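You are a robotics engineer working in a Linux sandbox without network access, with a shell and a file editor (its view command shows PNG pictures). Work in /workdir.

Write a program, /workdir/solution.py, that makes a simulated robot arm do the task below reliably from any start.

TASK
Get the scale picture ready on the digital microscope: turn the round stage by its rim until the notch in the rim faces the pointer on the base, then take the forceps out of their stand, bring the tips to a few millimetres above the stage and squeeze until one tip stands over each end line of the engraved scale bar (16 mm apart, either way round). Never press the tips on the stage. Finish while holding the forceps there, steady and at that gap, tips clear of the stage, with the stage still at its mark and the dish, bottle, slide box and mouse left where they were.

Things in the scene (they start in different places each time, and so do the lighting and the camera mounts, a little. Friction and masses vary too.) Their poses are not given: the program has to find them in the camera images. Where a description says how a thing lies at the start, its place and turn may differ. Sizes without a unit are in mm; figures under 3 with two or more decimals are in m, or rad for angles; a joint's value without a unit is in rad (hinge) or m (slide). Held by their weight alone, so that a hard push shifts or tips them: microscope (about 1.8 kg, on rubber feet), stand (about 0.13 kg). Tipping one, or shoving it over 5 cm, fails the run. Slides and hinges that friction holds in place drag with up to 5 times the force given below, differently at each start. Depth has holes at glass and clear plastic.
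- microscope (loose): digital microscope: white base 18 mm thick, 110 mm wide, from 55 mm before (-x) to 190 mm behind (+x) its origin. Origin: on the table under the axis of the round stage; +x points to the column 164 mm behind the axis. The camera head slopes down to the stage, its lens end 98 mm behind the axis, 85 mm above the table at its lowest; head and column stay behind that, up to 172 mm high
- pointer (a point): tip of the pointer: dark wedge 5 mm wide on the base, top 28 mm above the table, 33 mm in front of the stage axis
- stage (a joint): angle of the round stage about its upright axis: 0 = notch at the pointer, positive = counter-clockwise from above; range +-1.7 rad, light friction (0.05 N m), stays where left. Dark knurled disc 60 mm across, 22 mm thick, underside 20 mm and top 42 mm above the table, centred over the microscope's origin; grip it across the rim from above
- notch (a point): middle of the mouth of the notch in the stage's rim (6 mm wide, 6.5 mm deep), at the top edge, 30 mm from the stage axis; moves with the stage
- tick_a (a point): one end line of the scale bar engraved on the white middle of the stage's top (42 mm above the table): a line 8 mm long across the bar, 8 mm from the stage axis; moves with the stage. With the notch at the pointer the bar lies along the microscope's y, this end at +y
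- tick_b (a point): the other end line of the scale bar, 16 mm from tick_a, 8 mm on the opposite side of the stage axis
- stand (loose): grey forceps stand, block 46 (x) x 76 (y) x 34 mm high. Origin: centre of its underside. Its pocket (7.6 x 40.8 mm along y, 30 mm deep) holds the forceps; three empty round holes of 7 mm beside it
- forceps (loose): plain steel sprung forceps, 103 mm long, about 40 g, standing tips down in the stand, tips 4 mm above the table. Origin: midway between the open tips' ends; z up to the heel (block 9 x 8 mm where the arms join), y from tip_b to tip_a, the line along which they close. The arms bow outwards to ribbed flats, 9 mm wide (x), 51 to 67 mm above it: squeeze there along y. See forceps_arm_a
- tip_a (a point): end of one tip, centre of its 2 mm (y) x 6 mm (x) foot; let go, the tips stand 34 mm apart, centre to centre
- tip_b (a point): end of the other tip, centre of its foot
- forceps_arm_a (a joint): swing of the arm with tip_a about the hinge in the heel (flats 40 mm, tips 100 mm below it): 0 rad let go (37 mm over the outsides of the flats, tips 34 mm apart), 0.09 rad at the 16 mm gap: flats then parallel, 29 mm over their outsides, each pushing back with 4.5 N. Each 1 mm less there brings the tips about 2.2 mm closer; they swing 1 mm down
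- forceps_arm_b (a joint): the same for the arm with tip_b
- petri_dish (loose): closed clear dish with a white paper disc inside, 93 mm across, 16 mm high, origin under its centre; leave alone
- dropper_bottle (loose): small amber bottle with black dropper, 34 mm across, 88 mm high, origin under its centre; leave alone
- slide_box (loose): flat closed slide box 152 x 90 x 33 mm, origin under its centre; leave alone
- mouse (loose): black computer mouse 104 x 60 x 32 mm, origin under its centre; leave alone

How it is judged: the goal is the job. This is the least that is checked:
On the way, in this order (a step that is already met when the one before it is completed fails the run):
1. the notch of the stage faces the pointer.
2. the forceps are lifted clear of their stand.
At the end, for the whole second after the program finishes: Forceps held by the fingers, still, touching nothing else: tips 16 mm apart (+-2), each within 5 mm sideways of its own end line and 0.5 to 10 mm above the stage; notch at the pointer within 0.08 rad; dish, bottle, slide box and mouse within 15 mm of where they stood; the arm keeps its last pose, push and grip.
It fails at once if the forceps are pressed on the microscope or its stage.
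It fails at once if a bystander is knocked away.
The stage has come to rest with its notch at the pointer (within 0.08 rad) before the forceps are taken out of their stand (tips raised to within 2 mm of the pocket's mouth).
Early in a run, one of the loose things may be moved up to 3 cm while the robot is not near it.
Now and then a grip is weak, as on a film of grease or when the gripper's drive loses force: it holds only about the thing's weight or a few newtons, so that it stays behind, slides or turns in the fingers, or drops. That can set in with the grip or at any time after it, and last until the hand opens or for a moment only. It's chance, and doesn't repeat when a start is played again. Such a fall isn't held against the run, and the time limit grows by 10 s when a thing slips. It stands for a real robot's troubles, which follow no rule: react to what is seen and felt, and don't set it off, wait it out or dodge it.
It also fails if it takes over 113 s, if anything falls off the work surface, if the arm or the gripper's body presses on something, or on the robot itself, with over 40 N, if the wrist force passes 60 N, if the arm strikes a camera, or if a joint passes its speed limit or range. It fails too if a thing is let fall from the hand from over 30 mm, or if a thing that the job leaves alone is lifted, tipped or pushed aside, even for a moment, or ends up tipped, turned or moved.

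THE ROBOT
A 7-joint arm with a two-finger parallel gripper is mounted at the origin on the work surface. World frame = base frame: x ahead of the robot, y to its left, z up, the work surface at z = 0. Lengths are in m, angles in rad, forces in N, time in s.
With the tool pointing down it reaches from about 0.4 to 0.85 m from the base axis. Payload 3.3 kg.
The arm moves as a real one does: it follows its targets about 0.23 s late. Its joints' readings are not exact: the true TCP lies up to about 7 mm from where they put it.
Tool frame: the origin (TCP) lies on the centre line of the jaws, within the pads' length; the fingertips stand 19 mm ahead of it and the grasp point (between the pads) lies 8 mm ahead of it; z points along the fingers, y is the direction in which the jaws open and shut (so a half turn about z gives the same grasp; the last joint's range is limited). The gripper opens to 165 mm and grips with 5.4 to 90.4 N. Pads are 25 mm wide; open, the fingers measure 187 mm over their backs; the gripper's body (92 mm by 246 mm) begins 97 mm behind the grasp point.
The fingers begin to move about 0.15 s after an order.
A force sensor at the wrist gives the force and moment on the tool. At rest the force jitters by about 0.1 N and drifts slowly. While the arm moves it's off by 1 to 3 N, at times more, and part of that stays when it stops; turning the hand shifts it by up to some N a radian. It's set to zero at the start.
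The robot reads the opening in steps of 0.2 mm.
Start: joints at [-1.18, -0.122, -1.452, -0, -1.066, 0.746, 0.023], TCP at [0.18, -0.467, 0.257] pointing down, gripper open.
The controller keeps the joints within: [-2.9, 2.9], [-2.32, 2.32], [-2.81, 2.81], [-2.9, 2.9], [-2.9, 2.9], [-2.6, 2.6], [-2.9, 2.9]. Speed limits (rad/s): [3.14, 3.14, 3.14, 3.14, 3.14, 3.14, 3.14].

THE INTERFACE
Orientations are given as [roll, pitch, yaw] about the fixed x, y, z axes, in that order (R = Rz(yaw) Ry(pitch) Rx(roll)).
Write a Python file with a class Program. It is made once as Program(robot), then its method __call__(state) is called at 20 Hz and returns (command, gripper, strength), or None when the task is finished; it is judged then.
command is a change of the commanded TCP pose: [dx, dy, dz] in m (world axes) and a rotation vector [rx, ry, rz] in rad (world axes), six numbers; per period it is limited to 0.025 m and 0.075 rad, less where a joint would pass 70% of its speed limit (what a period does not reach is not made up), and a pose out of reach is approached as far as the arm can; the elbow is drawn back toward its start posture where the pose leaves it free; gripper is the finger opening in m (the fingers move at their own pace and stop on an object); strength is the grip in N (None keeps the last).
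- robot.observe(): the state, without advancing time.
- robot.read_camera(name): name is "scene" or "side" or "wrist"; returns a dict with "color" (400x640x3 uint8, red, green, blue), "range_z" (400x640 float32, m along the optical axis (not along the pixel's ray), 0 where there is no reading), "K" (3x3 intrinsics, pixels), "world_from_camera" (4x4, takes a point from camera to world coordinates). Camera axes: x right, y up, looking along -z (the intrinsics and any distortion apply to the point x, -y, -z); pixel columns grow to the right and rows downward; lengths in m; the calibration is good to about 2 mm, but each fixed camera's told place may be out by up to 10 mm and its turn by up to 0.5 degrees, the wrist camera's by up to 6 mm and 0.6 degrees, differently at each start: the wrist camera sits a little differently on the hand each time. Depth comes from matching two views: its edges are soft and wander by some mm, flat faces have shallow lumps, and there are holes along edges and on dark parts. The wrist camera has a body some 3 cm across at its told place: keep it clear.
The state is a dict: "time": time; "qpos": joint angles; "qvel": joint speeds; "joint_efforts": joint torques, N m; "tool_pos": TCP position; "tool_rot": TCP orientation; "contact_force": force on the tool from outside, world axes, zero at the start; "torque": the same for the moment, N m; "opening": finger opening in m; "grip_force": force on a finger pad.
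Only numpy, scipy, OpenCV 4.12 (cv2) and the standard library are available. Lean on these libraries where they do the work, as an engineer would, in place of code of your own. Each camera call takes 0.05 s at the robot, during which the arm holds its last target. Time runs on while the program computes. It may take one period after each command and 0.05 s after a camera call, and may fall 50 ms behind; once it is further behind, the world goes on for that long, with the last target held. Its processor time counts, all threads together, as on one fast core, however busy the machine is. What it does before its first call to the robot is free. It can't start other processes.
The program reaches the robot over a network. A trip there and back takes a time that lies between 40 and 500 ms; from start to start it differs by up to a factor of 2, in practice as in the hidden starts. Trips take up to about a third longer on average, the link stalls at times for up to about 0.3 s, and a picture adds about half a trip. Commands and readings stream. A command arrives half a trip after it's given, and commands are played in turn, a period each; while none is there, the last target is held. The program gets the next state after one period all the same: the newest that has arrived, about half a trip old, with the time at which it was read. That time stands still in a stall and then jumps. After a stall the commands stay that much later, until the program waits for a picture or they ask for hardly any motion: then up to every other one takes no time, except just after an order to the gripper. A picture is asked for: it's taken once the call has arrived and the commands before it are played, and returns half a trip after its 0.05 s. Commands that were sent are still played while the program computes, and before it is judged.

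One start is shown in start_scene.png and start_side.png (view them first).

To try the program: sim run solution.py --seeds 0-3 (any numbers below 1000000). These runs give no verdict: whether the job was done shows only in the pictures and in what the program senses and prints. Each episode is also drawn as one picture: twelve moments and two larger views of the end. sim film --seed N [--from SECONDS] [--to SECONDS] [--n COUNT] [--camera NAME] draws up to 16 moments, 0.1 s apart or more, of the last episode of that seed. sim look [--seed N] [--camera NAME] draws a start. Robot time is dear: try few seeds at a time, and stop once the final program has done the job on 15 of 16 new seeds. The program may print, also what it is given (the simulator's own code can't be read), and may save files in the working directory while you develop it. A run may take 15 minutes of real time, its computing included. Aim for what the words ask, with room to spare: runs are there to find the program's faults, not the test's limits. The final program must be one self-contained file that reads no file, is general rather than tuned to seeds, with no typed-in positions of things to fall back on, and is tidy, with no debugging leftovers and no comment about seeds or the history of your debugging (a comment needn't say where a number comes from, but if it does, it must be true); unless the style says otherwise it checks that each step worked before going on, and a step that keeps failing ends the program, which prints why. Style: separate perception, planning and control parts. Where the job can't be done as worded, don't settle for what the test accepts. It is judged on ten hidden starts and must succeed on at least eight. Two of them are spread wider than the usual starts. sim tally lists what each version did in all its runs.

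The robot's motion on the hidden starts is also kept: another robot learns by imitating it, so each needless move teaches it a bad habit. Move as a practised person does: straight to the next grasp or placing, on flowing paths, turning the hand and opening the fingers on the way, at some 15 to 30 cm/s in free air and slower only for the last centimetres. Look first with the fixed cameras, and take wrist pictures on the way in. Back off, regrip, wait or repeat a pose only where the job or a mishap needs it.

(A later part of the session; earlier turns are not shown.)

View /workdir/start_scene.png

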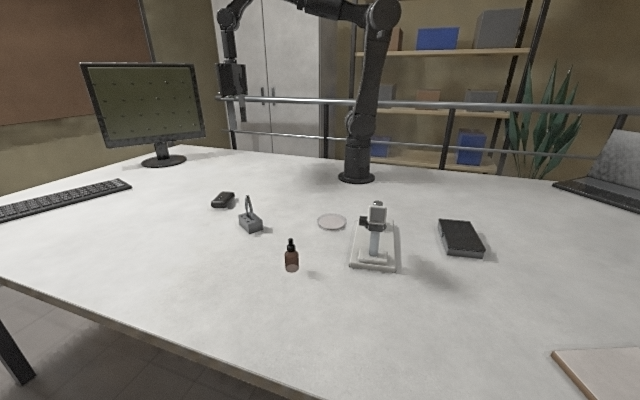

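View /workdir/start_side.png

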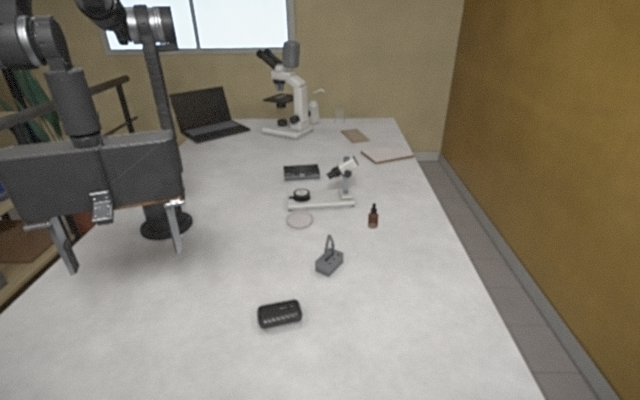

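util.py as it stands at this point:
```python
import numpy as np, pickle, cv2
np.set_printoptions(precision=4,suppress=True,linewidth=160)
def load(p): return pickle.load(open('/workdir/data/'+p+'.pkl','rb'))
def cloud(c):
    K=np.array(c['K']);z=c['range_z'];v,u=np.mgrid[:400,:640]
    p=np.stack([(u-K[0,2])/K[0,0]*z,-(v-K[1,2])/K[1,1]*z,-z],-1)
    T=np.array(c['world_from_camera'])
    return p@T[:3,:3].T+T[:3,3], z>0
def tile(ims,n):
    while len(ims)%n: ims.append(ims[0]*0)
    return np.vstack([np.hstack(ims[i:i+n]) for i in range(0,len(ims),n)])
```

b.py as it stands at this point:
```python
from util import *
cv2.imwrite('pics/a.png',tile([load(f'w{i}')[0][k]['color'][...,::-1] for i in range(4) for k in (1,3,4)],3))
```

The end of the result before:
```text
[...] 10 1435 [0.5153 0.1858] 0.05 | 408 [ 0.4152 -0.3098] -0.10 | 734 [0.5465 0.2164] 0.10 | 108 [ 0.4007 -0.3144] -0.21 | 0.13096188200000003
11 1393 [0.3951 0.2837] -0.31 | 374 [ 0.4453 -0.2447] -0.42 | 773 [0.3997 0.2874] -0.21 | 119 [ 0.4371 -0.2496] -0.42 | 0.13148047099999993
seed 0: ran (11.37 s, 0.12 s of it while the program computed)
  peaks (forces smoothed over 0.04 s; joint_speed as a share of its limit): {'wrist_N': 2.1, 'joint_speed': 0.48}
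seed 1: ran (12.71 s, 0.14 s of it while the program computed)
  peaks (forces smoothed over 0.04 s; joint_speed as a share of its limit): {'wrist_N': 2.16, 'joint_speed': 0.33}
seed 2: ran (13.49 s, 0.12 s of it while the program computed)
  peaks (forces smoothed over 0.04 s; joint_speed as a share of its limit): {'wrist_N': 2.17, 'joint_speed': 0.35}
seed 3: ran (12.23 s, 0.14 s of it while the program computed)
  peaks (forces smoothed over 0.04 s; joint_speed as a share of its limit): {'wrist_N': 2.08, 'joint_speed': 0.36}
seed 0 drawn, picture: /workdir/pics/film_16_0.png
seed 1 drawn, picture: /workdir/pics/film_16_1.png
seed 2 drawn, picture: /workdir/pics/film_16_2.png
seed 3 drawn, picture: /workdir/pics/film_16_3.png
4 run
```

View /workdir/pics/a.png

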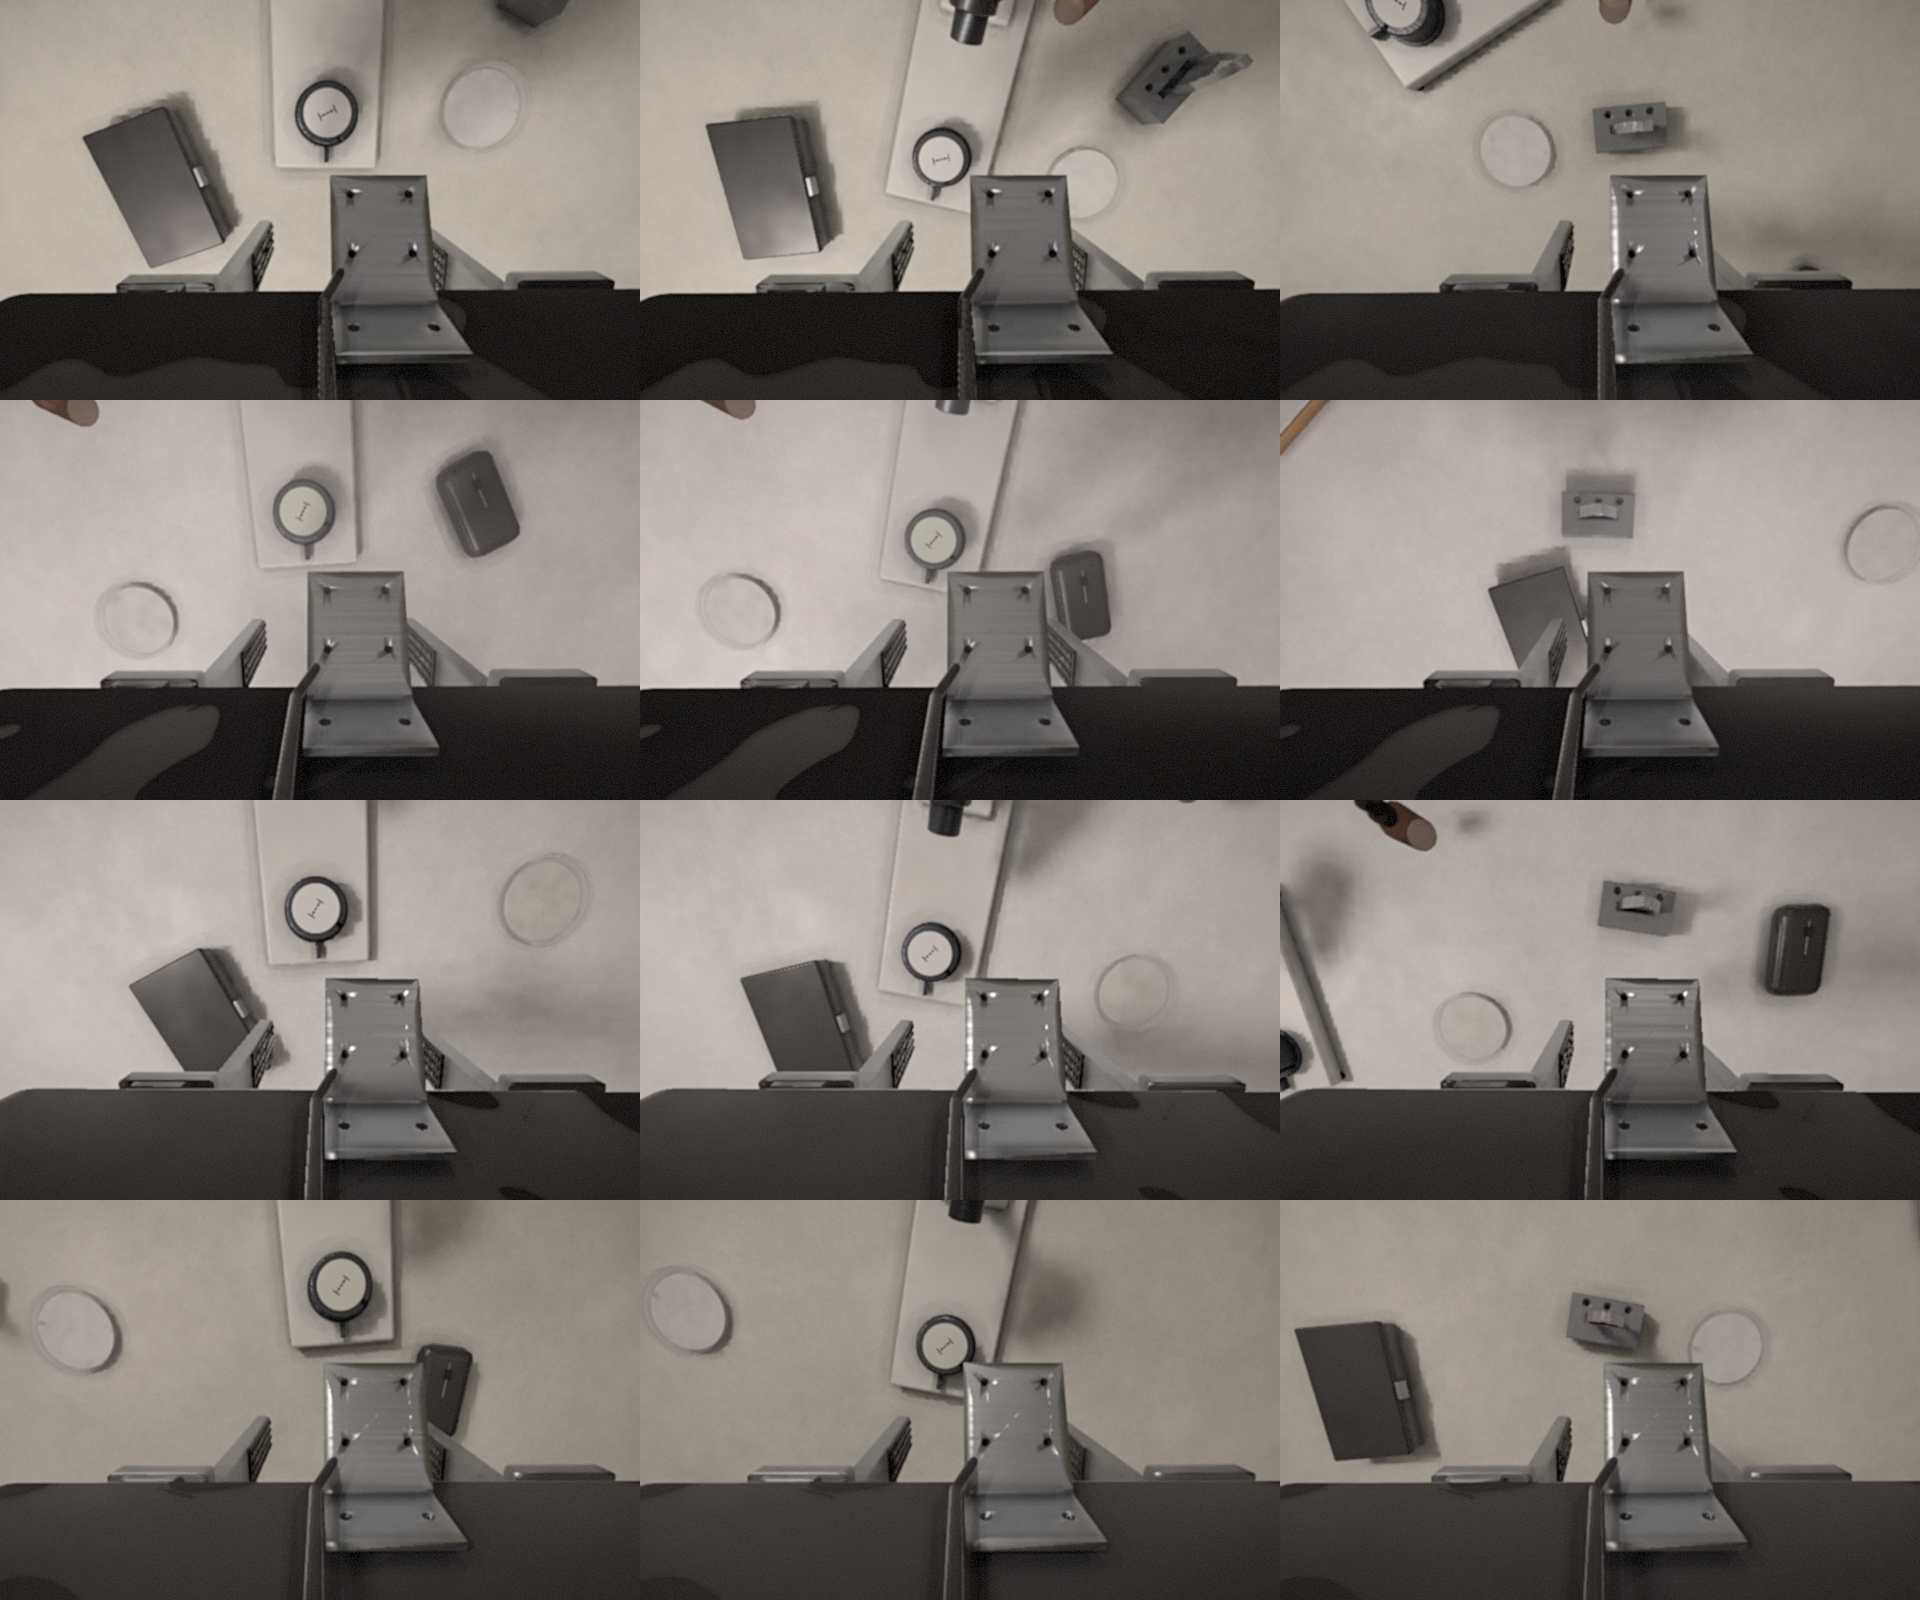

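```bash
cd /workdir; cat > b.py <<'E'
from util import *
from scipy.spatial.transform import Rotation as R
ims=[]
for i in range(4):
    pics,log=load(f'w{i}')
    for k,c in enumerate(pics):
        P,ok=cloud(c);t=P[ok&(abs(P[...,2])<.02)];A=np.c_[t[:,:2]-c['cmd'][:2],t[:,0]*0+1];co=np.r_[0,0,np.median(t[:,2])]
        for th in(.008,.004,.002): m=abs(t[:,2]-A@co)<th;co=np.linalg.lstsq(A[m],t[m,2],rcond=None)[0]
        H=P[...,2]-(P[...,:2]-c['cmd'][:2])@co[:2]-co[2]
        print(i,k,co,c['world_from_camera'][:3,3],(c['st']['tool_pos']-c['cmd'][:3])*1e3,c['st']['tool_rot']-[0,0,c['cmd'][3]],c['st']['opening'],c['st']['contact_force'])
        if k in(2,5):
            s=np.s_[60:180,265:385]
            h=cv2.applyColorMap(np.clip((H+.005)/(.055 if k==2 else .12)*255,0,255).astype('u1'),cv2.COLORMAP_TURBO);h[~ok]=0
            hh=H[s];print('   h',[np.median(hh[abs(hh-z)<.004]) for z in ((.018,.042) if k==2 else (.034,.107))])
            ims+=[cv2.resize(c['color'][s][...,::-1],None,fx=4,fy=4,interpolation=cv2.INTER_CUBIC),cv2.resize(h[s],None,fx=4,fy=4,interpolation=0)]
        if k==0 and i==0: cv2.imwrite('pics/b.png',cv2.applyColorMap(np.clip((H+.002)/.004*255,0,255).astype('u1'),cv2.COLORMAP_TURBO))
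cv2.imwrite('pics/a.png',tile(ims,4))
ims=[]
for i in range(4):
    c=load(f'start{i}')['wrist'];s=np.s_[160:310,150:540]
    h=cv2.applyColorMap(np.clip((c['range_z']-.05)/.22*255,0,255).astype('u1'),cv2.COLORMAP_TURBO)
    ims+=[cv2.resize(c['color'][s][...,::-1],None,fx=2.5,fy=2.5,interpolation=cv2.INTER_CUBIC),cv2.resize(h[s],None,fx=2.5,fy=2.5,interpolation=0)]
cv2.imwrite('pics/c.png',tile(ims,2))
E
python3 b.py
```

View /workdir/pics/a.png

View /workdir/pics/c.png

View /workdir/pics/film_16_0.png

```text
0 0 [ 0.0131 -0.002   0.0057] [ 0.2173 -0.5274  0.447 ] [0.1475 0.0407 0.0168] [-3.1416 -0.0013  0.0004] 0.16516799999999998 [-0.1049  0.0232 -0.0282]
0 1 [0.0075 0.015  0.0057] [0.4641 0.2003 0.334 ] [-1.3565 -2.895   1.6304] [-3.1412 -0.     -0.0018] 0.10006799999999999 [-1.5479 -0.033   0.126 ]
0 2 [0.0073 0.0152 0.0055] [0.4693 0.2128 0.3322] [ 0.0597 -0.1206  1.284 ] [-3.1414  0.0001 -0.    ] 0.10006799999999999 [-1.7178 -0.2221  0.3188]
   h [np.float64(0.018363553334418112), np.float64(0.04269584784268725)]
0 3 [0.0064 0.0143 0.0053] [0.5021 0.1618 0.3464] [-1.5381  7.3394 -0.2218] [ 3.1406  0.0023 -0.0275] 0.10006799999999999 [-3.1842 -1.9692 -0.3176]
0 4 [0.0021 0.007  0.0054] [ 0.5038 -0.045   0.3519] [-1.3216  5.916   1.0076] [ 3.1396 -0.0008 -6.3023] 0.069936 [-3.0862 -3.7891  1.1525]
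0 5 [0.0017 0.0062 0.0056] [ 0.5013 -0.0643  0.3521] [-0.0437  0.8265  1.2356] [ 3.141   0.0003 -6.2828] 0.069936 [-2.4025 -2.4543 -0.1058]
   h [np.float64(0.03396933276535932), np.float64(0.10635780981236888)]
0 6 [0.0006 0.0047 0.0059] [ 0.5627 -0.0619  0.3526] [-4.8129  0.1607  1.0703] [-3.1396  0.0005 -6.3001] 0.069936 [-2.6132 -3.0138 -0.7384]
1 0 [ 0.0073 -0.0037  0.0056] [ 0.2173 -0.5274  0.447 ] [0.1553 0.0393 0.03  ] [-3.1416 -0.0013  0.0003] 0.16516799999999998 [ 0.1389 -0.0036 -0.1754]
1 1 [0.0069 0.0019 0.0053] [ 0.4616 -0.1929  0.3399] [-2.2665 -2.0454  3.5898] [-3.1413  0.0009 -0.0087] 0.10006799999999999 [1.2293 1.9524 0.2886]
1 2 [0.0068 0.0022 0.0052] [ 0.4726 -0.1763  0.3323] [-0.0716  0.0481  1.2753] [-3.1416 -0.0001  0.    ] 0.10006799999999999 [0.5832 1.4138 0.0305]
   h [np.float64(0.01830440530479894), np.float64(0.0426235687900169)]
1 3 [0.0061 0.0011 0.0055] [ 0.5168 -0.2172  0.3457] [-3.5155  2.8012 -1.2657] [-3.1415 -0.0008 -6.2979] 0.10006799999999999 [1.0045 1.0122 0.788 ]
1 4 [0.0032 0.0106 0.0058] [0.5057 0.3497 0.3517] [-0.8492 -1.6048  1.1967] [-3.1416 -0.0007  0.0026] 0.069936 [ 0.4193  1.7017 -0.2075]
1 5 [0.0032 0.0107 0.0057] [0.507  0.3626 0.352 ] [0.0502 0.1445 1.2364] [ 3.1416 -0.0002 -0.    ] 0.069936 [0.5753 1.2875 0.0203]
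   h [np.float64(0.0336171236515618), np.float64(0.10631142073263028)]
1 6 [0.0034 0.0096 0.0055] [0.5432 0.3136 0.3529] [0.5627 4.3841 1.9338] [-3.141   0.002  -0.0168] 0.069936 [0.8888 1.6683 0.5395]
2 0 [ 0.002  -0.0087  0.0022] [ 0.2173 -0.5274  0.447 ] [0.1523 0.0256 0.0269] [-3.1416 -0.0013  0.0003] 0.16516799999999998 [-0.0575 -0.1802  0.0769]
2 1 [0.0049 0.0029 0.0024] [0.4818 0.2741 0.3339] [-0.8666 -2.5313  1.5606] [-3.1413 -0.0001 -0.0026] 0.10006799999999999 [0.5063 0.3154 0.3391]
2 2 [0.0049 0.0029 0.0024] [0.4859 0.2861 0.3322] [0.087  0.1079 1.2852] [-3.1415  0.0001  0.0002] 0.10006799999999999 [0.0274 0.4714 0.0406]
   h [np.float64(0.018345349417094904), np.float64(0.04274537039070898)]
2 3 [0.0068 0.0022 0.0025] [0.5268 0.2392 0.3479] [-0.4442  2.8071  0.7959] [ 3.1408  0.0022 -6.2962] 0.10006799999999999 [ 0.0249 -0.3332 -0.7188]
2 4 [ 0.0081 -0.0037  0.0024] [ 0.5286 -0.1521  0.3512] [-0.9802  2.4973  1.0372] [-3.1415 -0.0006  0.    ] 0.069936 [-0.0029 -0.2557  0.2936]
2 5 [ 0.008  -0.0041  0.0023] [ 0.5297 -0.1732  0.352 ] [0.0468 0.371  1.2246] [-3.1415 -0.0001  0.0006] 0.069936 [ 0.2916  0.5116 -0.1356]
   h [np.float64(0.03384707551835804), np.float64(0.10649806043859053)]
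2 6 [ 0.0089 -0.0049  0.0027] [ 0.5648 -0.2233  0.3526] [-1.8738  3.161   1.0726] [-3.1405  0.0019 -0.0159] 0.069936 [-0.0207 -0.1687  0.536 ]
3 0 [ 0.0094 -0.0025  0.0081] [ 0.2173 -0.5274  0.447 ] [0.1485 0.0341 0.0286] [-3.1416 -0.0013  0.0003] 0.16516799999999998 [-0.1109 -0.0283  0.0063]
3 1 [0.0052 0.0022 0.0078] [ 0.491 -0.278  0.336] [-2.4442 -0.0858  1.5286] [ 3.1409 -0.0013 -6.2917] 0.10006799999999999 [-0.3736 -0.7531 -0.4166]
3 2 [0.005  0.0022 0.0078] [ 0.4983 -0.2715  0.3321] [-0.1017  0.084   1.2605] [-3.1416 -0.0001 -6.2831] 0.10006799999999999 [-0.5963  0.26   -0.2125]
   h [np.float64(0.018298564578357386), np.float64(0.04254119264570188)]
3 3 [0.004  0.0013 0.0082] [ 0.5542 -0.2984  0.3477] [-2.3686  1.614   0.3701] [-3.1396  0.0011 -6.2941] 0.10006799999999999 [-0.6291 -0.7512  0.0073]
3 4 [0.0049 0.0104 0.0076] [0.476  0.133  0.3532] [ 0.3327 -3.7995  1.983 ] [3.1404 0.0007 0.0096] 0.069936 [-0.4979  0.0726 -0.6728]
3 5 [0.0049 0.0107 0.0075] [0.4719 0.1468 0.3514] [-0.1064  0.1391  0.9072] [ 3.1415 -0.0004 -0.0001] 0.069936 [-0.5873 -0.1138 -0.1659]
   h [np.float64(0.03388044758305782), np.float64(0.10624261803983252)]
3 6 [0.0045 0.0091 0.0075] [0.5166 0.1054 0.3523] [-3.4878  4.0855  1.2034] [-3.1402  0.0005 -6.3034] 0.069936 [-0.5218 -0.4544 -1.1283]
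```

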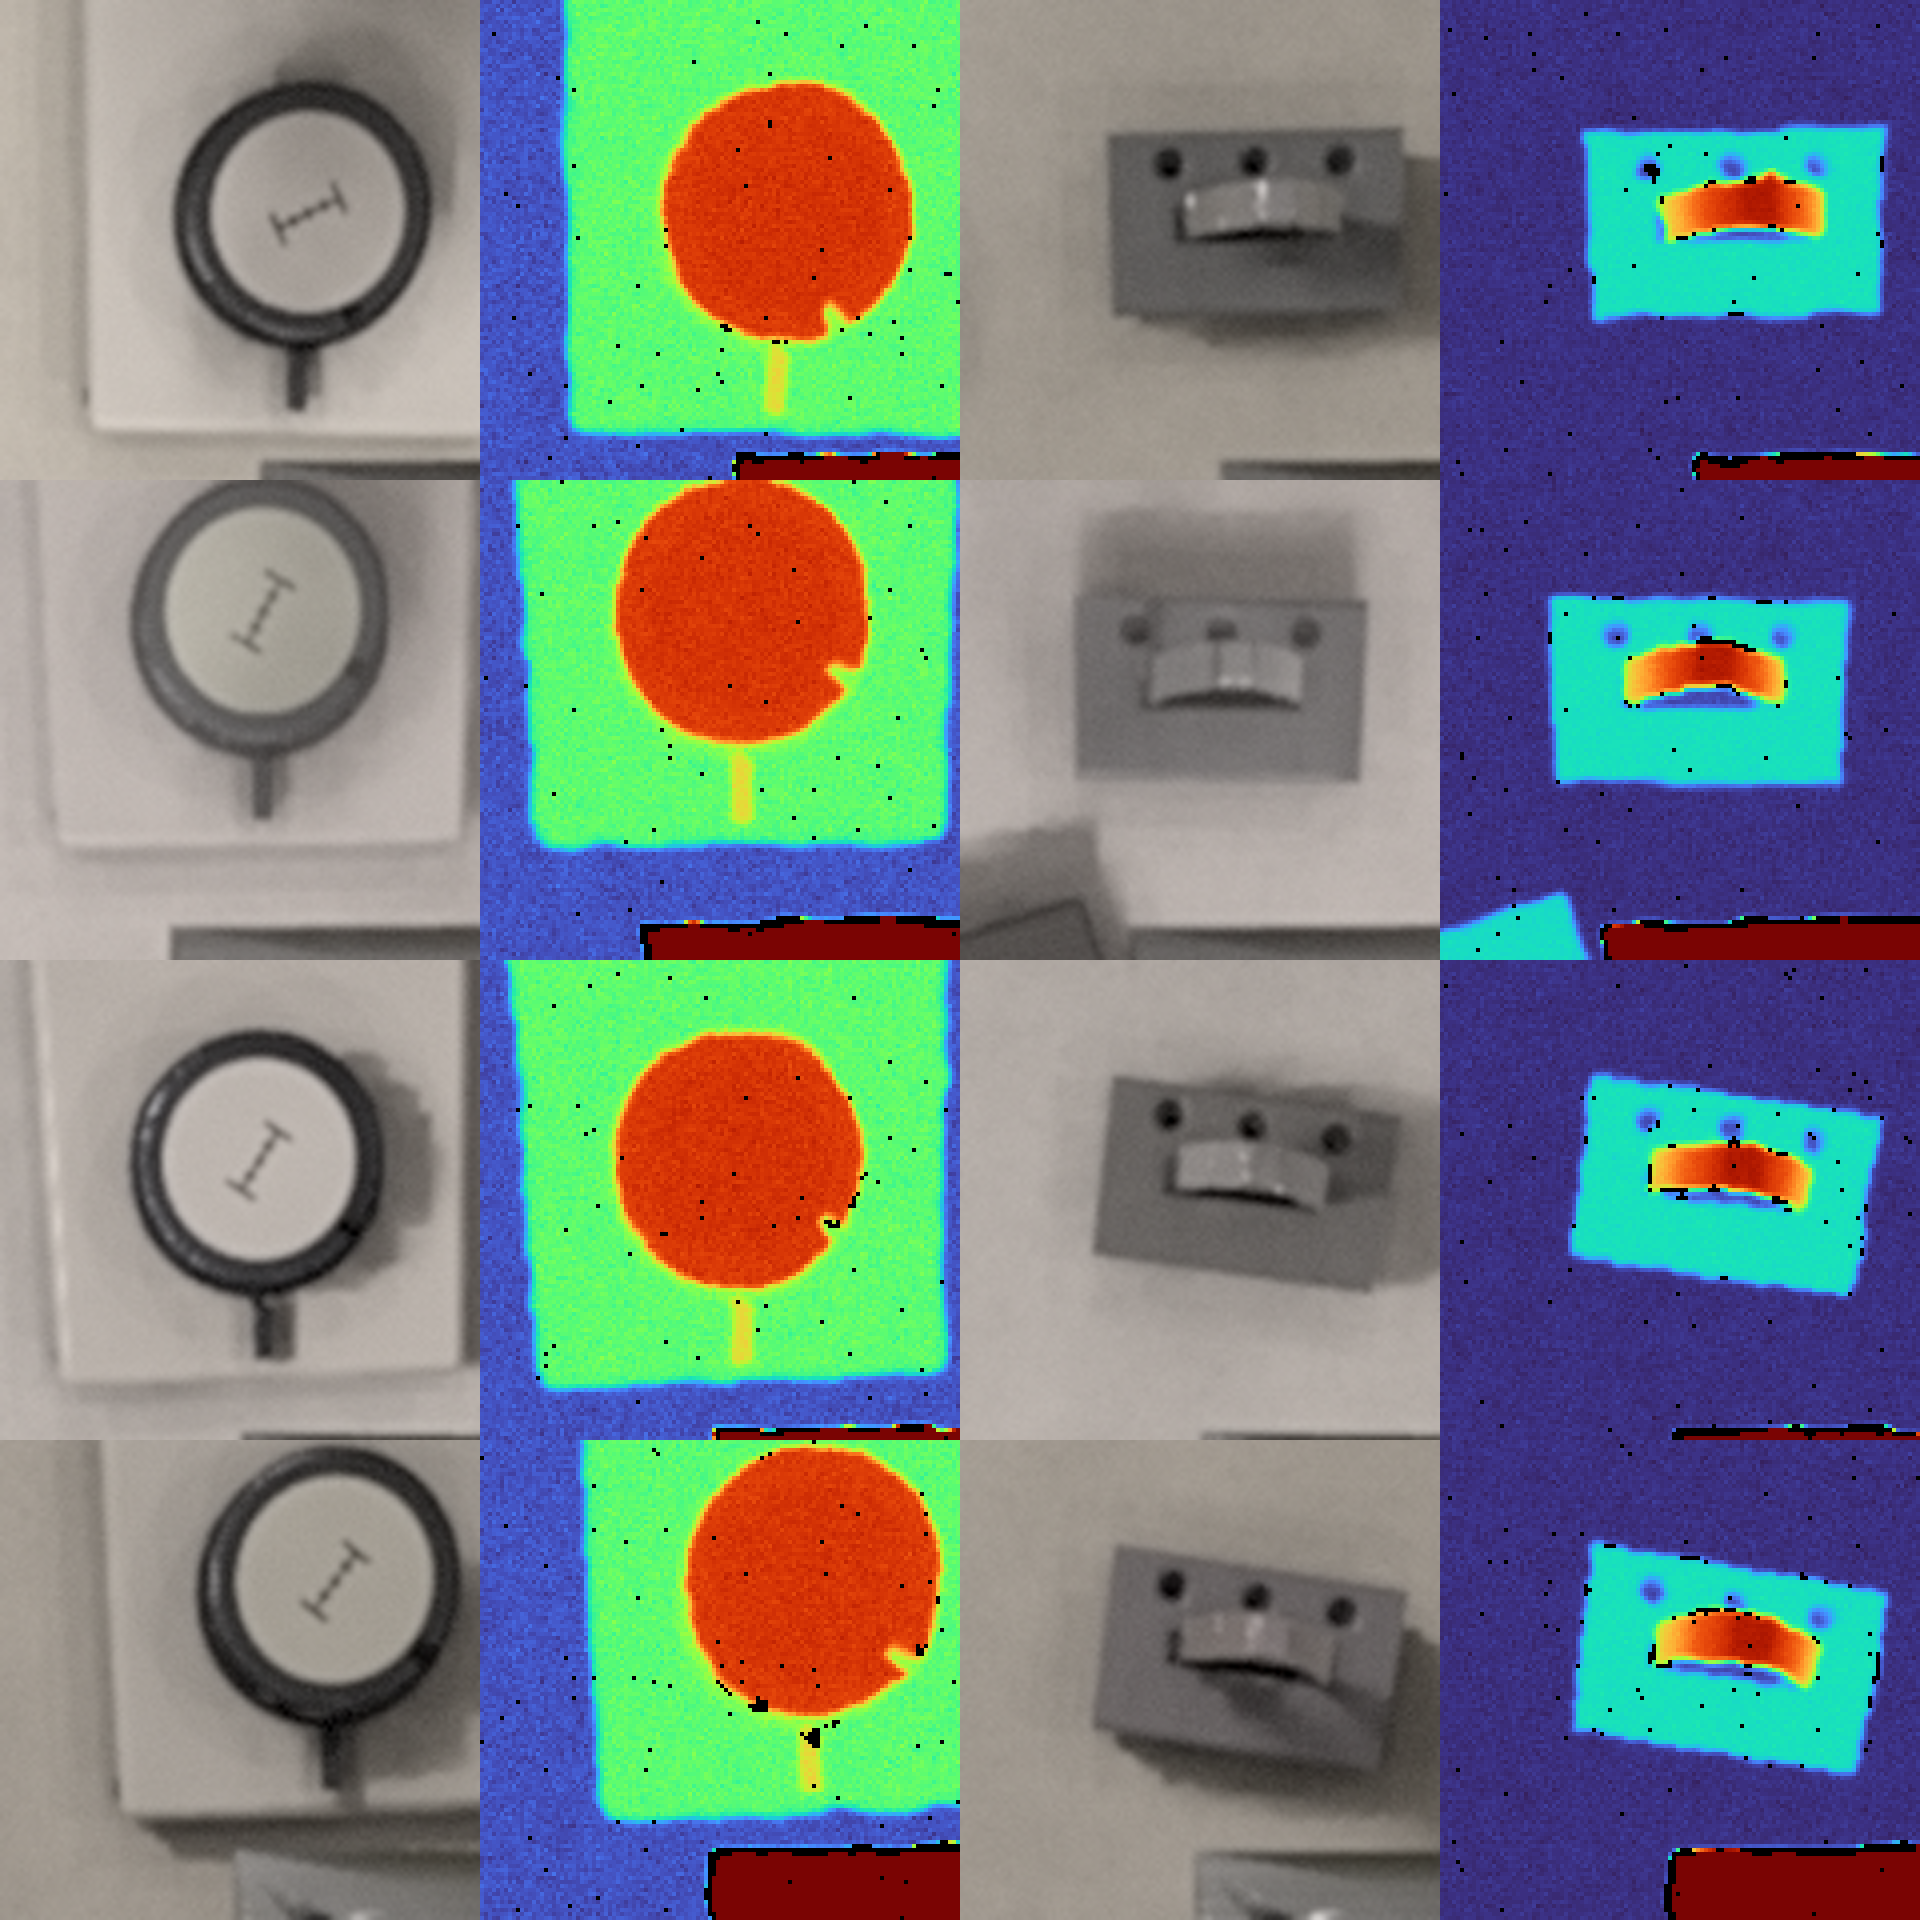

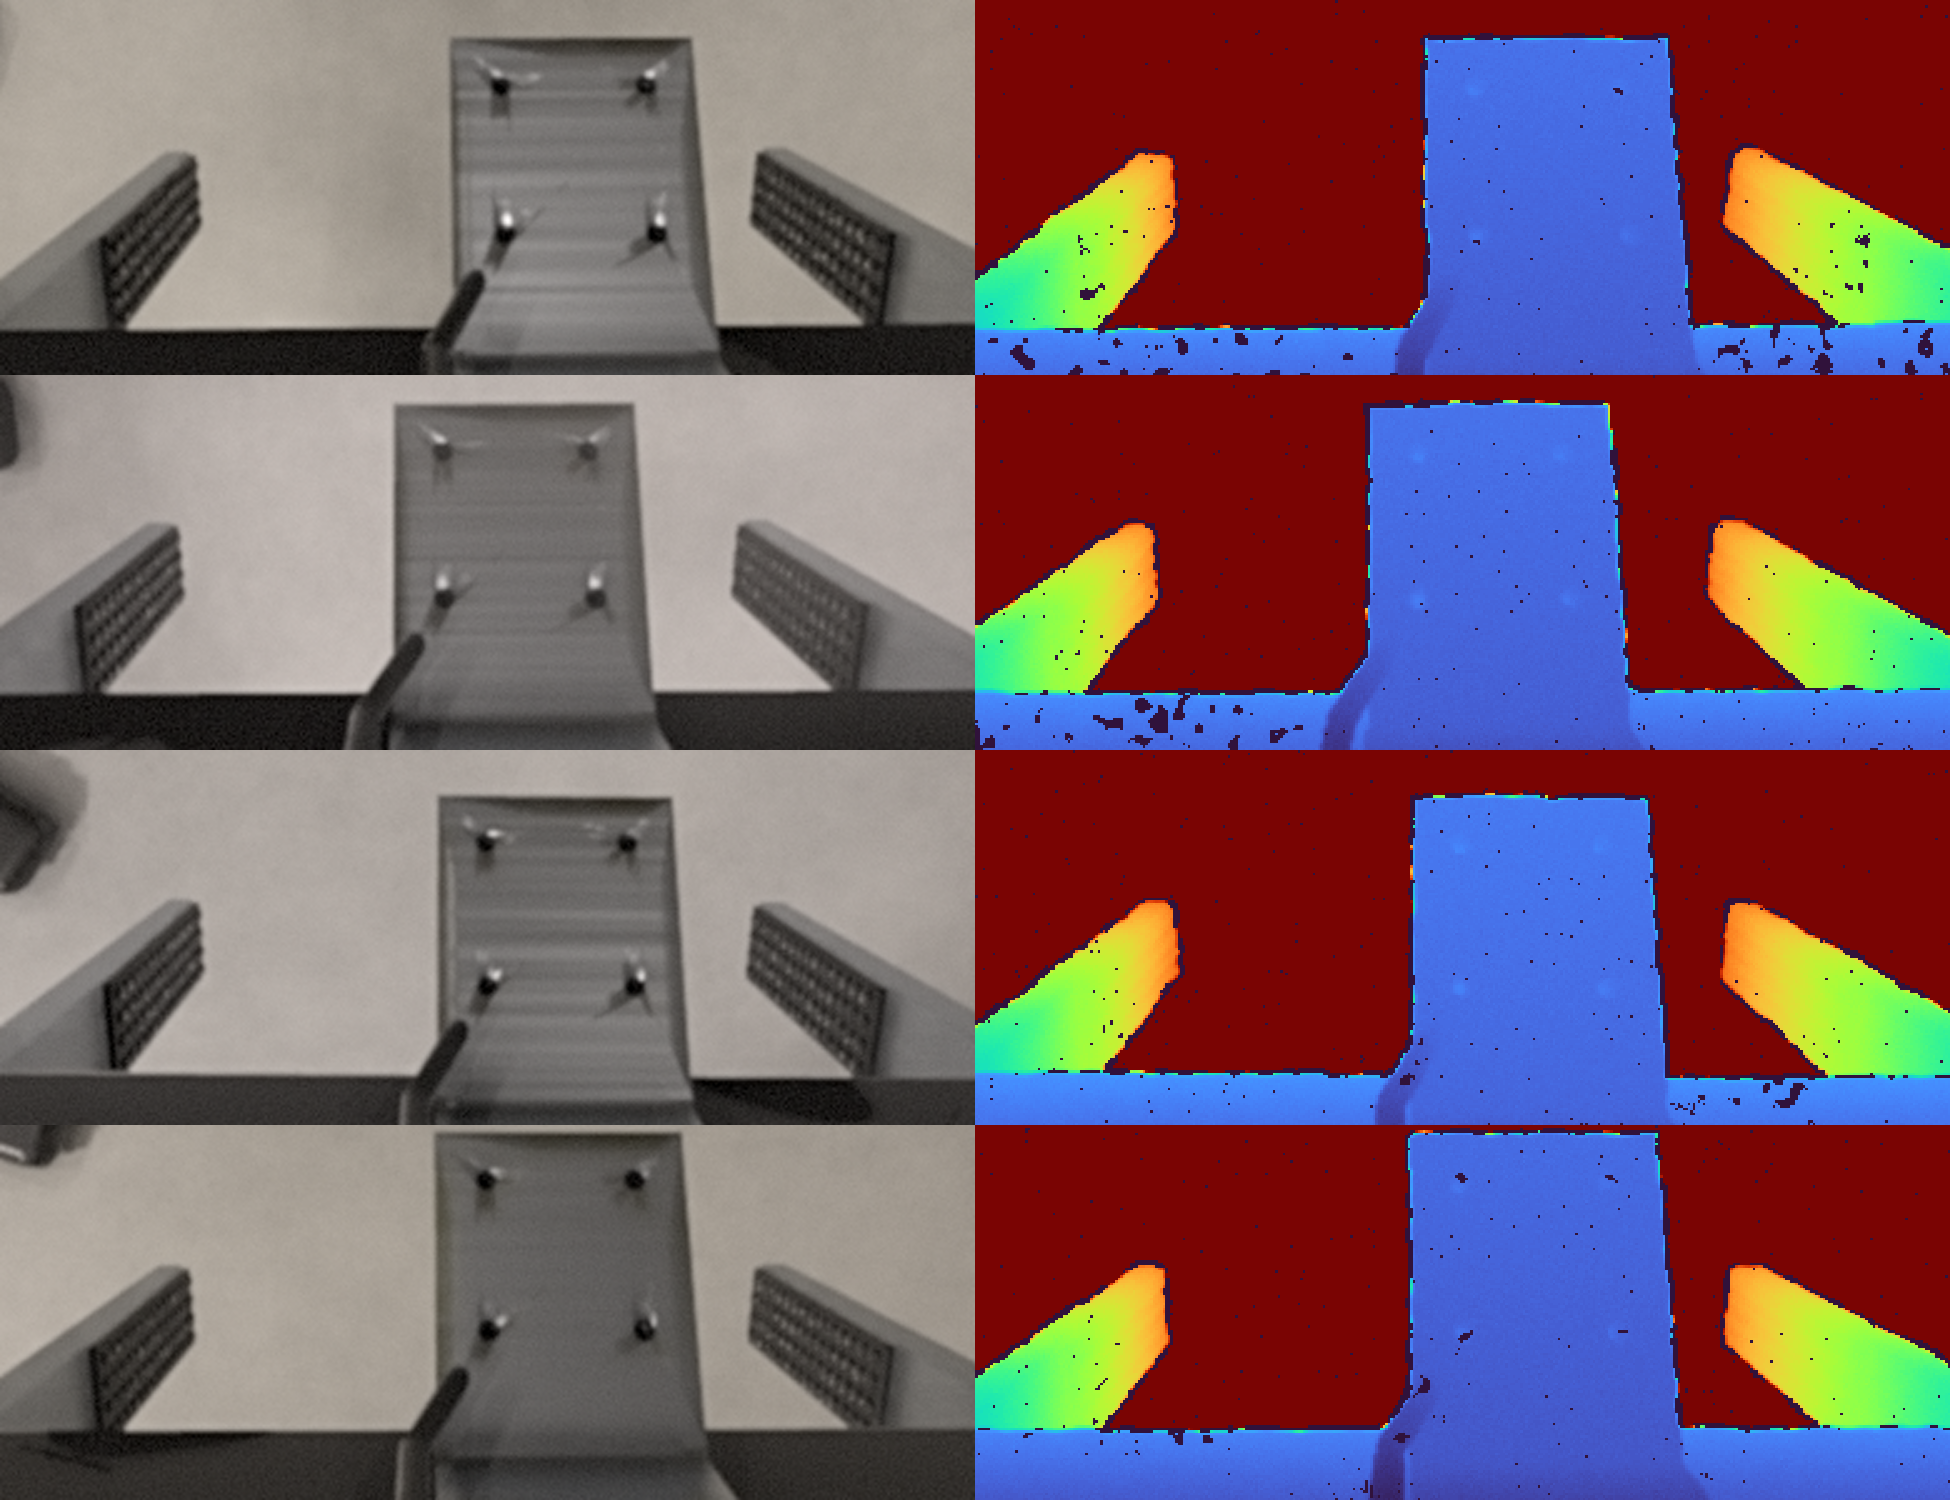

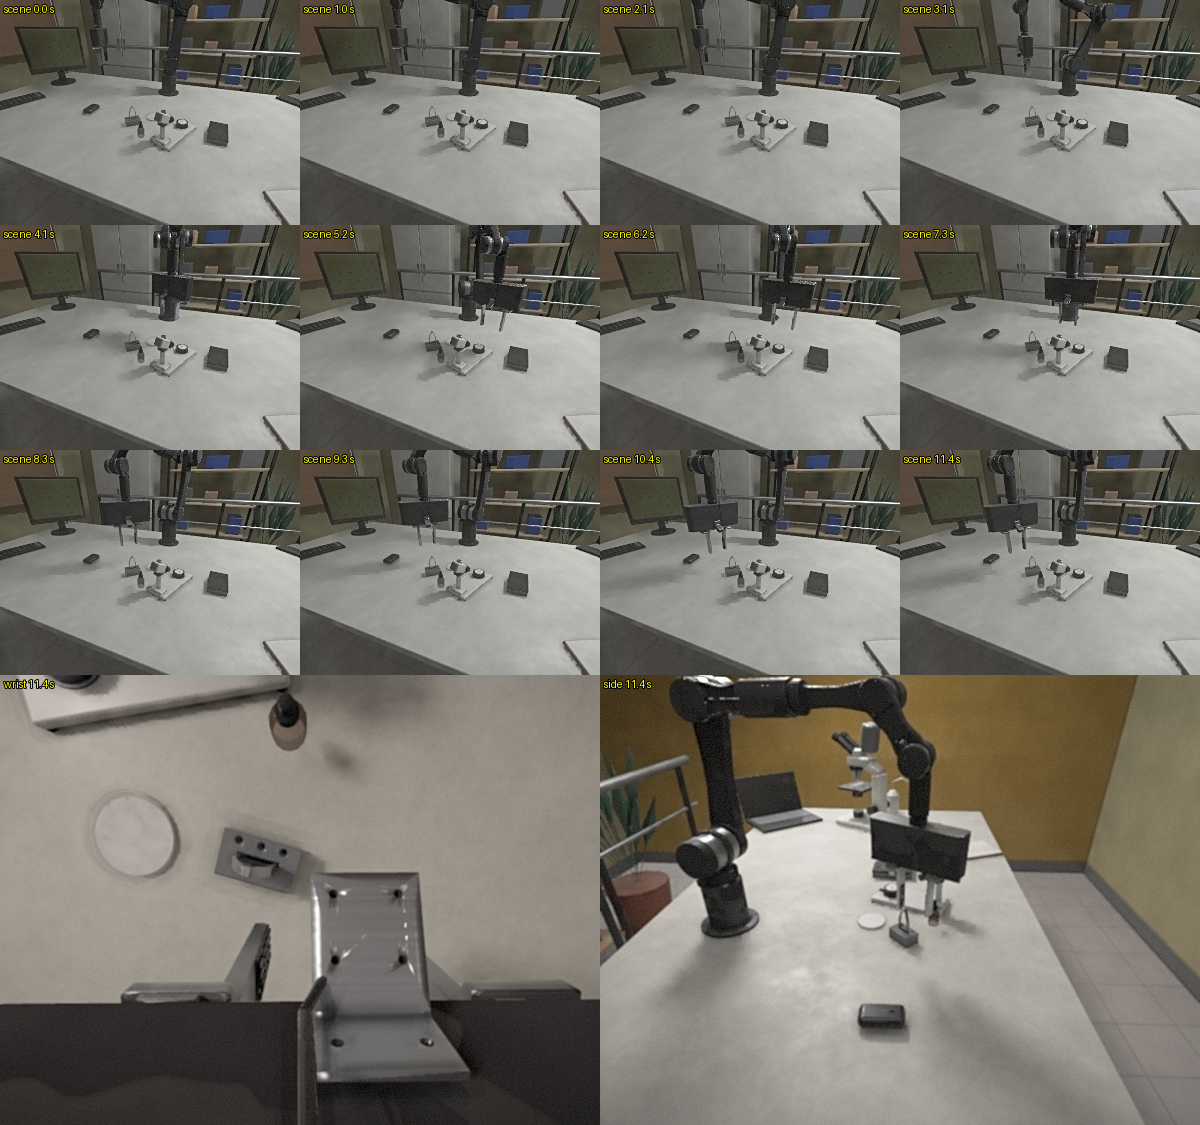

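```bash
cd /workdir; cat > b.py <<'E'
from util import *
from scipy.spatial.transform import Rotation as R
def fit(Q,ax,o):
    oth=[k for k in range(3) if k!=ax];A=np.c_[Q[:,oth]-o,Q[:,0]*0+1];c=np.linalg.lstsq(A,Q[:,ax],rcond=None)[0]
    for th in(.003,.0015,.0008): m=abs(Q[:,ax]-A@c)<th;c=np.linalg.lstsq(A[m],Q[m,ax],rcond=None)[0]
    return c*1e3
rows=[]
np.set_printoptions(precision=1,linewidth=220)
for i in range(12):
    d=load(f'start{i}');st=d['st'];Rt=R.from_euler('xyz',st['tool_rot']).as_matrix()
    P,ok=cloud(d['wrist']);z=d['wrist']['range_z'];k=np.ones((3,3));ok&=(cv2.dilate(z,k)-cv2.erode(z,k))<.02
    Q=((P-st['tool_pos'])@Rt)[ok];Q=Q[Q[:,2]<.03];x,y,z=Q.T
    r=[fit(Q[(abs(y)>.025)&(abs(y)<.08)&(z<-.12)],0,[0,-.13]),fit(Q[(abs(y)<.006)&(x<-.04)&(x>-.055)&(z<-.1)],2,[-.047,0])]
    for s in(1,-1):
        F=Q[(s*y>.06)&(z>-.038)&(z<.008)];y0=np.percentile(s*F[:,1],30);x0=np.percentile(F[:,0],10)
        r.append(fit(F[F[:,0]>x0+.004],1,[0,-.015]))
        F=Q[(s*y>y0+.004)&(s*y<y0+.009)&(z>-.07)&(z<.008)&(x<x0+.002)]
        r.append(fit(F,0,[s*(y0+.006),-.015])[1:])
    rows.append(np.concatenate(r));print(rows[-1])
print(np.mean(rows,0));print(np.std(rows,0))
np.set_printoptions(precision=4)
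log=load('w0')[1]
for st,p in log[:90:3]: print(round(st['time'],2),round(st['opening'],4),p,st['tool_pos']-p[:3],st['contact_force'],st['qpos'])
E
python3 b.py
```

```text
[   4.6   26.   -24.2 -452.4   -8.  -116.6  -14.3    2.7   80.7   -0.1   -9.     7.3   13.8  -85.2    2.9   -9.6]
[   4.3   27.4  -25.2 -449.4  -14.9 -116.4   12.9    1.4   86.1    7.    -9.7  -16.7    9.9  -79.3    5.   -10.5]
[  -3.3   24.1  -22.8 -445.6    4.3 -113.4   24.3    4.    81.3    2.4   -8.4   12.2    0.3  -84.8    0.8   -7.8]
[   1.8   24.7  -27.8 -444.3   -0.2 -119.4   12.4   11.7   81.9    2.9  -12.8    5.7   13.2  -83.4    0.4  -13.1]
[   6.7   25.   -28.9 -452.9   -7.4 -112.2  -19.1    8.1   82.5    2.5  -12.9   -8.2    7.7  -84.3    1.7  -14.3]
[  -3.4   23.3  -31.8 -444.6   -4.1 -116.5   -1.6   -6.    80.4    5.6  -17.3   30.6   -0.9  -84.4   -5.1  -16.9]
[   3.9   26.5  -27.1 -442.6    4.8 -120.7  -10.8    1.9   80.5    6.8  -11.5  -17.5    6.5  -85.4    5.   -12.5]
[   7.3   28.8  -27.6 -452.4   -2.9 -117.9    5.9   -4.    83.8    7.1  -11.5   10.1    0.6  -82.1    8.1  -12.7]
[  -4.    24.3  -25.9 -444.4    2.3 -117.3   -3.7    1.7   83.8   -2.1  -11.6   -1.    -6.5  -81.6   -1.3  -10.9]
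[   1.3   15.9  -26.8 -431.1    7.5 -118.2    3.3   -4.5   79.7   -9.6  -12.7    1.2    1.2  -86.2   -4.4  -13. ]
[   4.    22.2  -24.2 -443.5  -11.5 -112.   -17.7    8.3   86.2    8.9   -8.7   -4.1    0.8  -79.8    4.7   -9.5]
[  -0.    25.7  -22.8 -446.     8.8 -112.3   11.2   -3.6   80.2    4.1   -7.7   -1.    -4.1  -85.8    8.1   -7.5]
[   1.9   24.5  -26.3 -445.8   -1.8 -116.1    0.2    1.8   82.3    3.   -11.2    1.6    3.5  -83.5    2.1  -11.5]
[ 3.7  3.1  2.5  5.7  7.3  2.8 13.2  5.4  2.2  4.9  2.6 12.7  6.3  2.2  4.2  2.6]
0.0 0.1652 [ 0.1799 -0.4663  0.2561  1.9389] [-0.0002 -0.0005  0.0001] [0. 0. 0.] [-1.1801 -0.1201 -1.452   0.     -1.0671  0.7438  0.0232]
1.48 0.1652 [ 0.1823 -0.4585  0.2548  1.9482] [-0.0025 -0.0082  0.0014] [-0.1024 -0.0917 -0.142 ] [-1.1798 -0.1201 -1.452   0.     -1.0672  0.7439  0.0232]
1.62 0.1652 [ 0.1875 -0.4423  0.2521  1.9678] [-0.0076 -0.0244  0.0041] [-0.0521 -0.0829  0.1648] [-1.1798 -0.1201 -1.452  -0.     -1.0672  0.7439  0.0232]
1.77 0.1642 [ 0.195  -0.4186  0.2481  1.9965] [-0.0151 -0.0482  0.0081] [-0.0086  0.1961 -0.1824] [-1.1796 -0.1201 -1.452   0.     -1.0671  0.7438  0.0232]
1.95 0.1257 [ 0.2047 -0.3882  0.243   2.0332] [-0.0234 -0.0746  0.0142] [ 0.8916 -0.6666 -0.1746] [-1.1736 -0.1309 -1.4597 -0.0005 -1.0695  0.7416  0.0254]
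2.12 0.101 [ 0.2161 -0.3522  0.237   2.0767] [-0.0304 -0.0961  0.0178] [-0.7404 -0.118   0.9297] [-1.1538 -0.159  -1.4876 -0.0005 -1.0802  0.7326  0.0276]
2.23 0.1001 [ 0.229  -0.3115  0.2302  2.1258] [-0.0398 -0.1264  0.0228] [-0.3806 -1.4124  0.5807] [-1.1382 -0.1802 -1.5085 -0.0005 -1.0879  0.7245  0.03  ]
2.41 0.1001 [ 0.2431 -0.267   0.2227  2.1796] [-0.0452 -0.1436  0.0258] [ 0.7419 -0.4945 -0.3223] [-1.0957 -0.2331 -1.5591 -0.0006 -1.1081  0.7069  0.04  ]
2.56 0.1001 [ 0.2581 -0.2197  0.2148  2.2367] [-0.0501 -0.1603  0.0288] [-0.7393 -0.4358  0.9819] [-1.0425 -0.2903 -1.6116 -0.0006 -1.1304  0.6892  0.0561]
2.71 0.1001 [ 0.2737 -0.1705  0.2065  2.2961] [-0.0537 -0.173   0.0312] [-0.8737  1.078  -1.4466] [-0.9721 -0.3549 -1.669  -0.0006 -1.156   0.6705  0.0827]
2.83 0.1001 [ 0.2896 -0.1204  0.1981  2.3567] [-0.0592 -0.1915  0.0344] [-0.9571  1.0389  0.2198] [-0.904  -0.4072 -1.7143 -0.0006 -1.1771  0.6563  0.1127]
3.0 0.1001 [ 0.3055 -0.0702  0.1897  2.4172] [-0.0582 -0.1901  0.0342] [-2.2053 -3.1661  1.2438] [-0.7781 -0.4832 -1.7791 -0.0006 -1.2081  0.6363  0.1764]
3.11 0.1001 [ 0.3211 -0.0211  0.1815  2.4766] [-0.0628 -0.2055  0.0367] [ 1.0534  1.8701 -0.1104] [-0.6854 -0.5252 -1.8153 -0.0006 -1.2252  0.625   0.2282]
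3.27 0.1001 [0.3361 0.0262 0.1735 2.5338] [-0.0612 -0.2018  0.0359] [-0.0121 -0.4204  1.2882] [-0.5317 -0.5741 -1.86   -0.0006 -1.2442  0.6098  0.3199]
3.42 0.1001 [0.3502 0.0707 0.1661 2.5875] [-0.0593 -0.1969  0.0349] [-3.6051 -0.6607  1.6476] [-0.3718 -0.6011 -1.8914 -0.0006 -1.2527  0.5968  0.4196]
3.61 0.1001 [0.3631 0.1114 0.1592 2.6366] [-0.0533 -0.1739  0.0313] [-1.4581  1.1106 -2.9503] [-0.1614 -0.6043 -1.9138 -0.0006 -1.2493  0.5828  0.5512]
3.72 0.1001 [0.3745 0.1474 0.1532 2.6801] [-0.0534 -0.1744  0.0317] [-2.2001 -1.1462  0.2523] [-0.0471 -0.59   -1.9173 -0.0003 -1.2379  0.575   0.6184]
3.91 0.1001 [0.3842 0.1778 0.1481 2.7168] [-0.0462 -0.1453  0.0248] [ 0.0344  0.105  -1.2346] [ 0.1303 -0.5396 -1.9129 -0.0003 -1.2062  0.5648  0.7224]
4.05 0.1001 [0.3917 0.2016 0.1441 2.7455] [-0.0413 -0.1281  0.0218] [-0.8314 -0.2709  0.6522] [ 0.2395 -0.4885 -1.8964 -0.0002 -1.1769  0.5598  0.7814]
4.22 0.1001 [0.3969 0.2178 0.1414 2.7651] [-0.0334 -0.1008  0.0174] [-1.2987 -1.824   1.2387] [ 0.342  -0.4231 -1.8691 -0.0003 -1.1415  0.5571  0.8314]
4.35 0.1001 [0.3993 0.2255 0.1401 2.7744] [-0.0267 -0.0782  0.0136] [-1.196  -0.9513 -1.3482] [ 0.4059 -0.3716 -1.8443 -0.0003 -1.115   0.5569  0.8587]
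5.4 0.1001 [0.4017 0.221  0.1411 2.7917] [-0.0022  0.005   0.0002] [-1.9855 -0.1929 -0.242 ] [ 0.5402 -0.2177 -1.7541 -0.0001 -1.0406  0.5647  0.9067]
5.58 0.1001 [0.4112 0.1997 0.1458 2.8625] [-0.0117  0.0265 -0.0046] [-1.8305 -0.4538  0.0478] [ 0.5405 -0.2175 -1.754  -0.     -1.0405  0.5646  0.9068]
5.73 0.1001 [0.4239 0.1712 0.1521 2.957 ] [-0.0244  0.055  -0.0109] [-1.7278 -0.4905  0.2541] [ 0.5406 -0.2175 -1.754  -0.     -1.0405  0.5647  0.9068]
5.88 0.1001 [0.435  0.1463 0.1576 3.0397] [-0.0342  0.0777 -0.0161] [-2.2677 -0.3076  0.9427] [ 0.5342 -0.2175 -1.7534  0.0006 -1.0405  0.5655  0.8891]
5.99 0.1001 [0.4397 0.1356 0.16   3.0751] [-0.0345  0.0797 -0.0171] [-0.7313  1.4303  0.4062] [ 0.5131 -0.2182 -1.7515  0.0006 -1.0412  0.5676  0.8372]
6.63 0.1001 [0.4404 0.1261 0.16   3.1046] [-0.0005  0.0117  0.0009] [-2.3184 -1.0666  0.0531] [ 0.3288 -0.2206 -1.7187 -0.     -1.0508  0.5906  0.4052]
6.78 0.1001 [0.4423 0.1008 0.16   3.1832] [-0.0023  0.0355  0.0012] [-2.4469 -0.811  -0.0781] [ 0.3256 -0.2203 -1.7179  0.     -1.0519  0.5913  0.3947]
6.94 0.1001 [0.4449 0.0645 0.16   3.2962] [-0.005   0.0716  0.0012] [-2.3294 -0.5015  0.0716] [ 0.3252 -0.2202 -1.7176  0.     -1.0524  0.5914  0.3913]
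7.09 0.0837 [0.448  0.0218 0.16   3.4288] [-0.0081  0.1125  0.0012] [-2.9985  1.034   0.1557] [ 0.3205 -0.2204 -1.7177  0.001  -1.0535  0.5914  0.3703]
```

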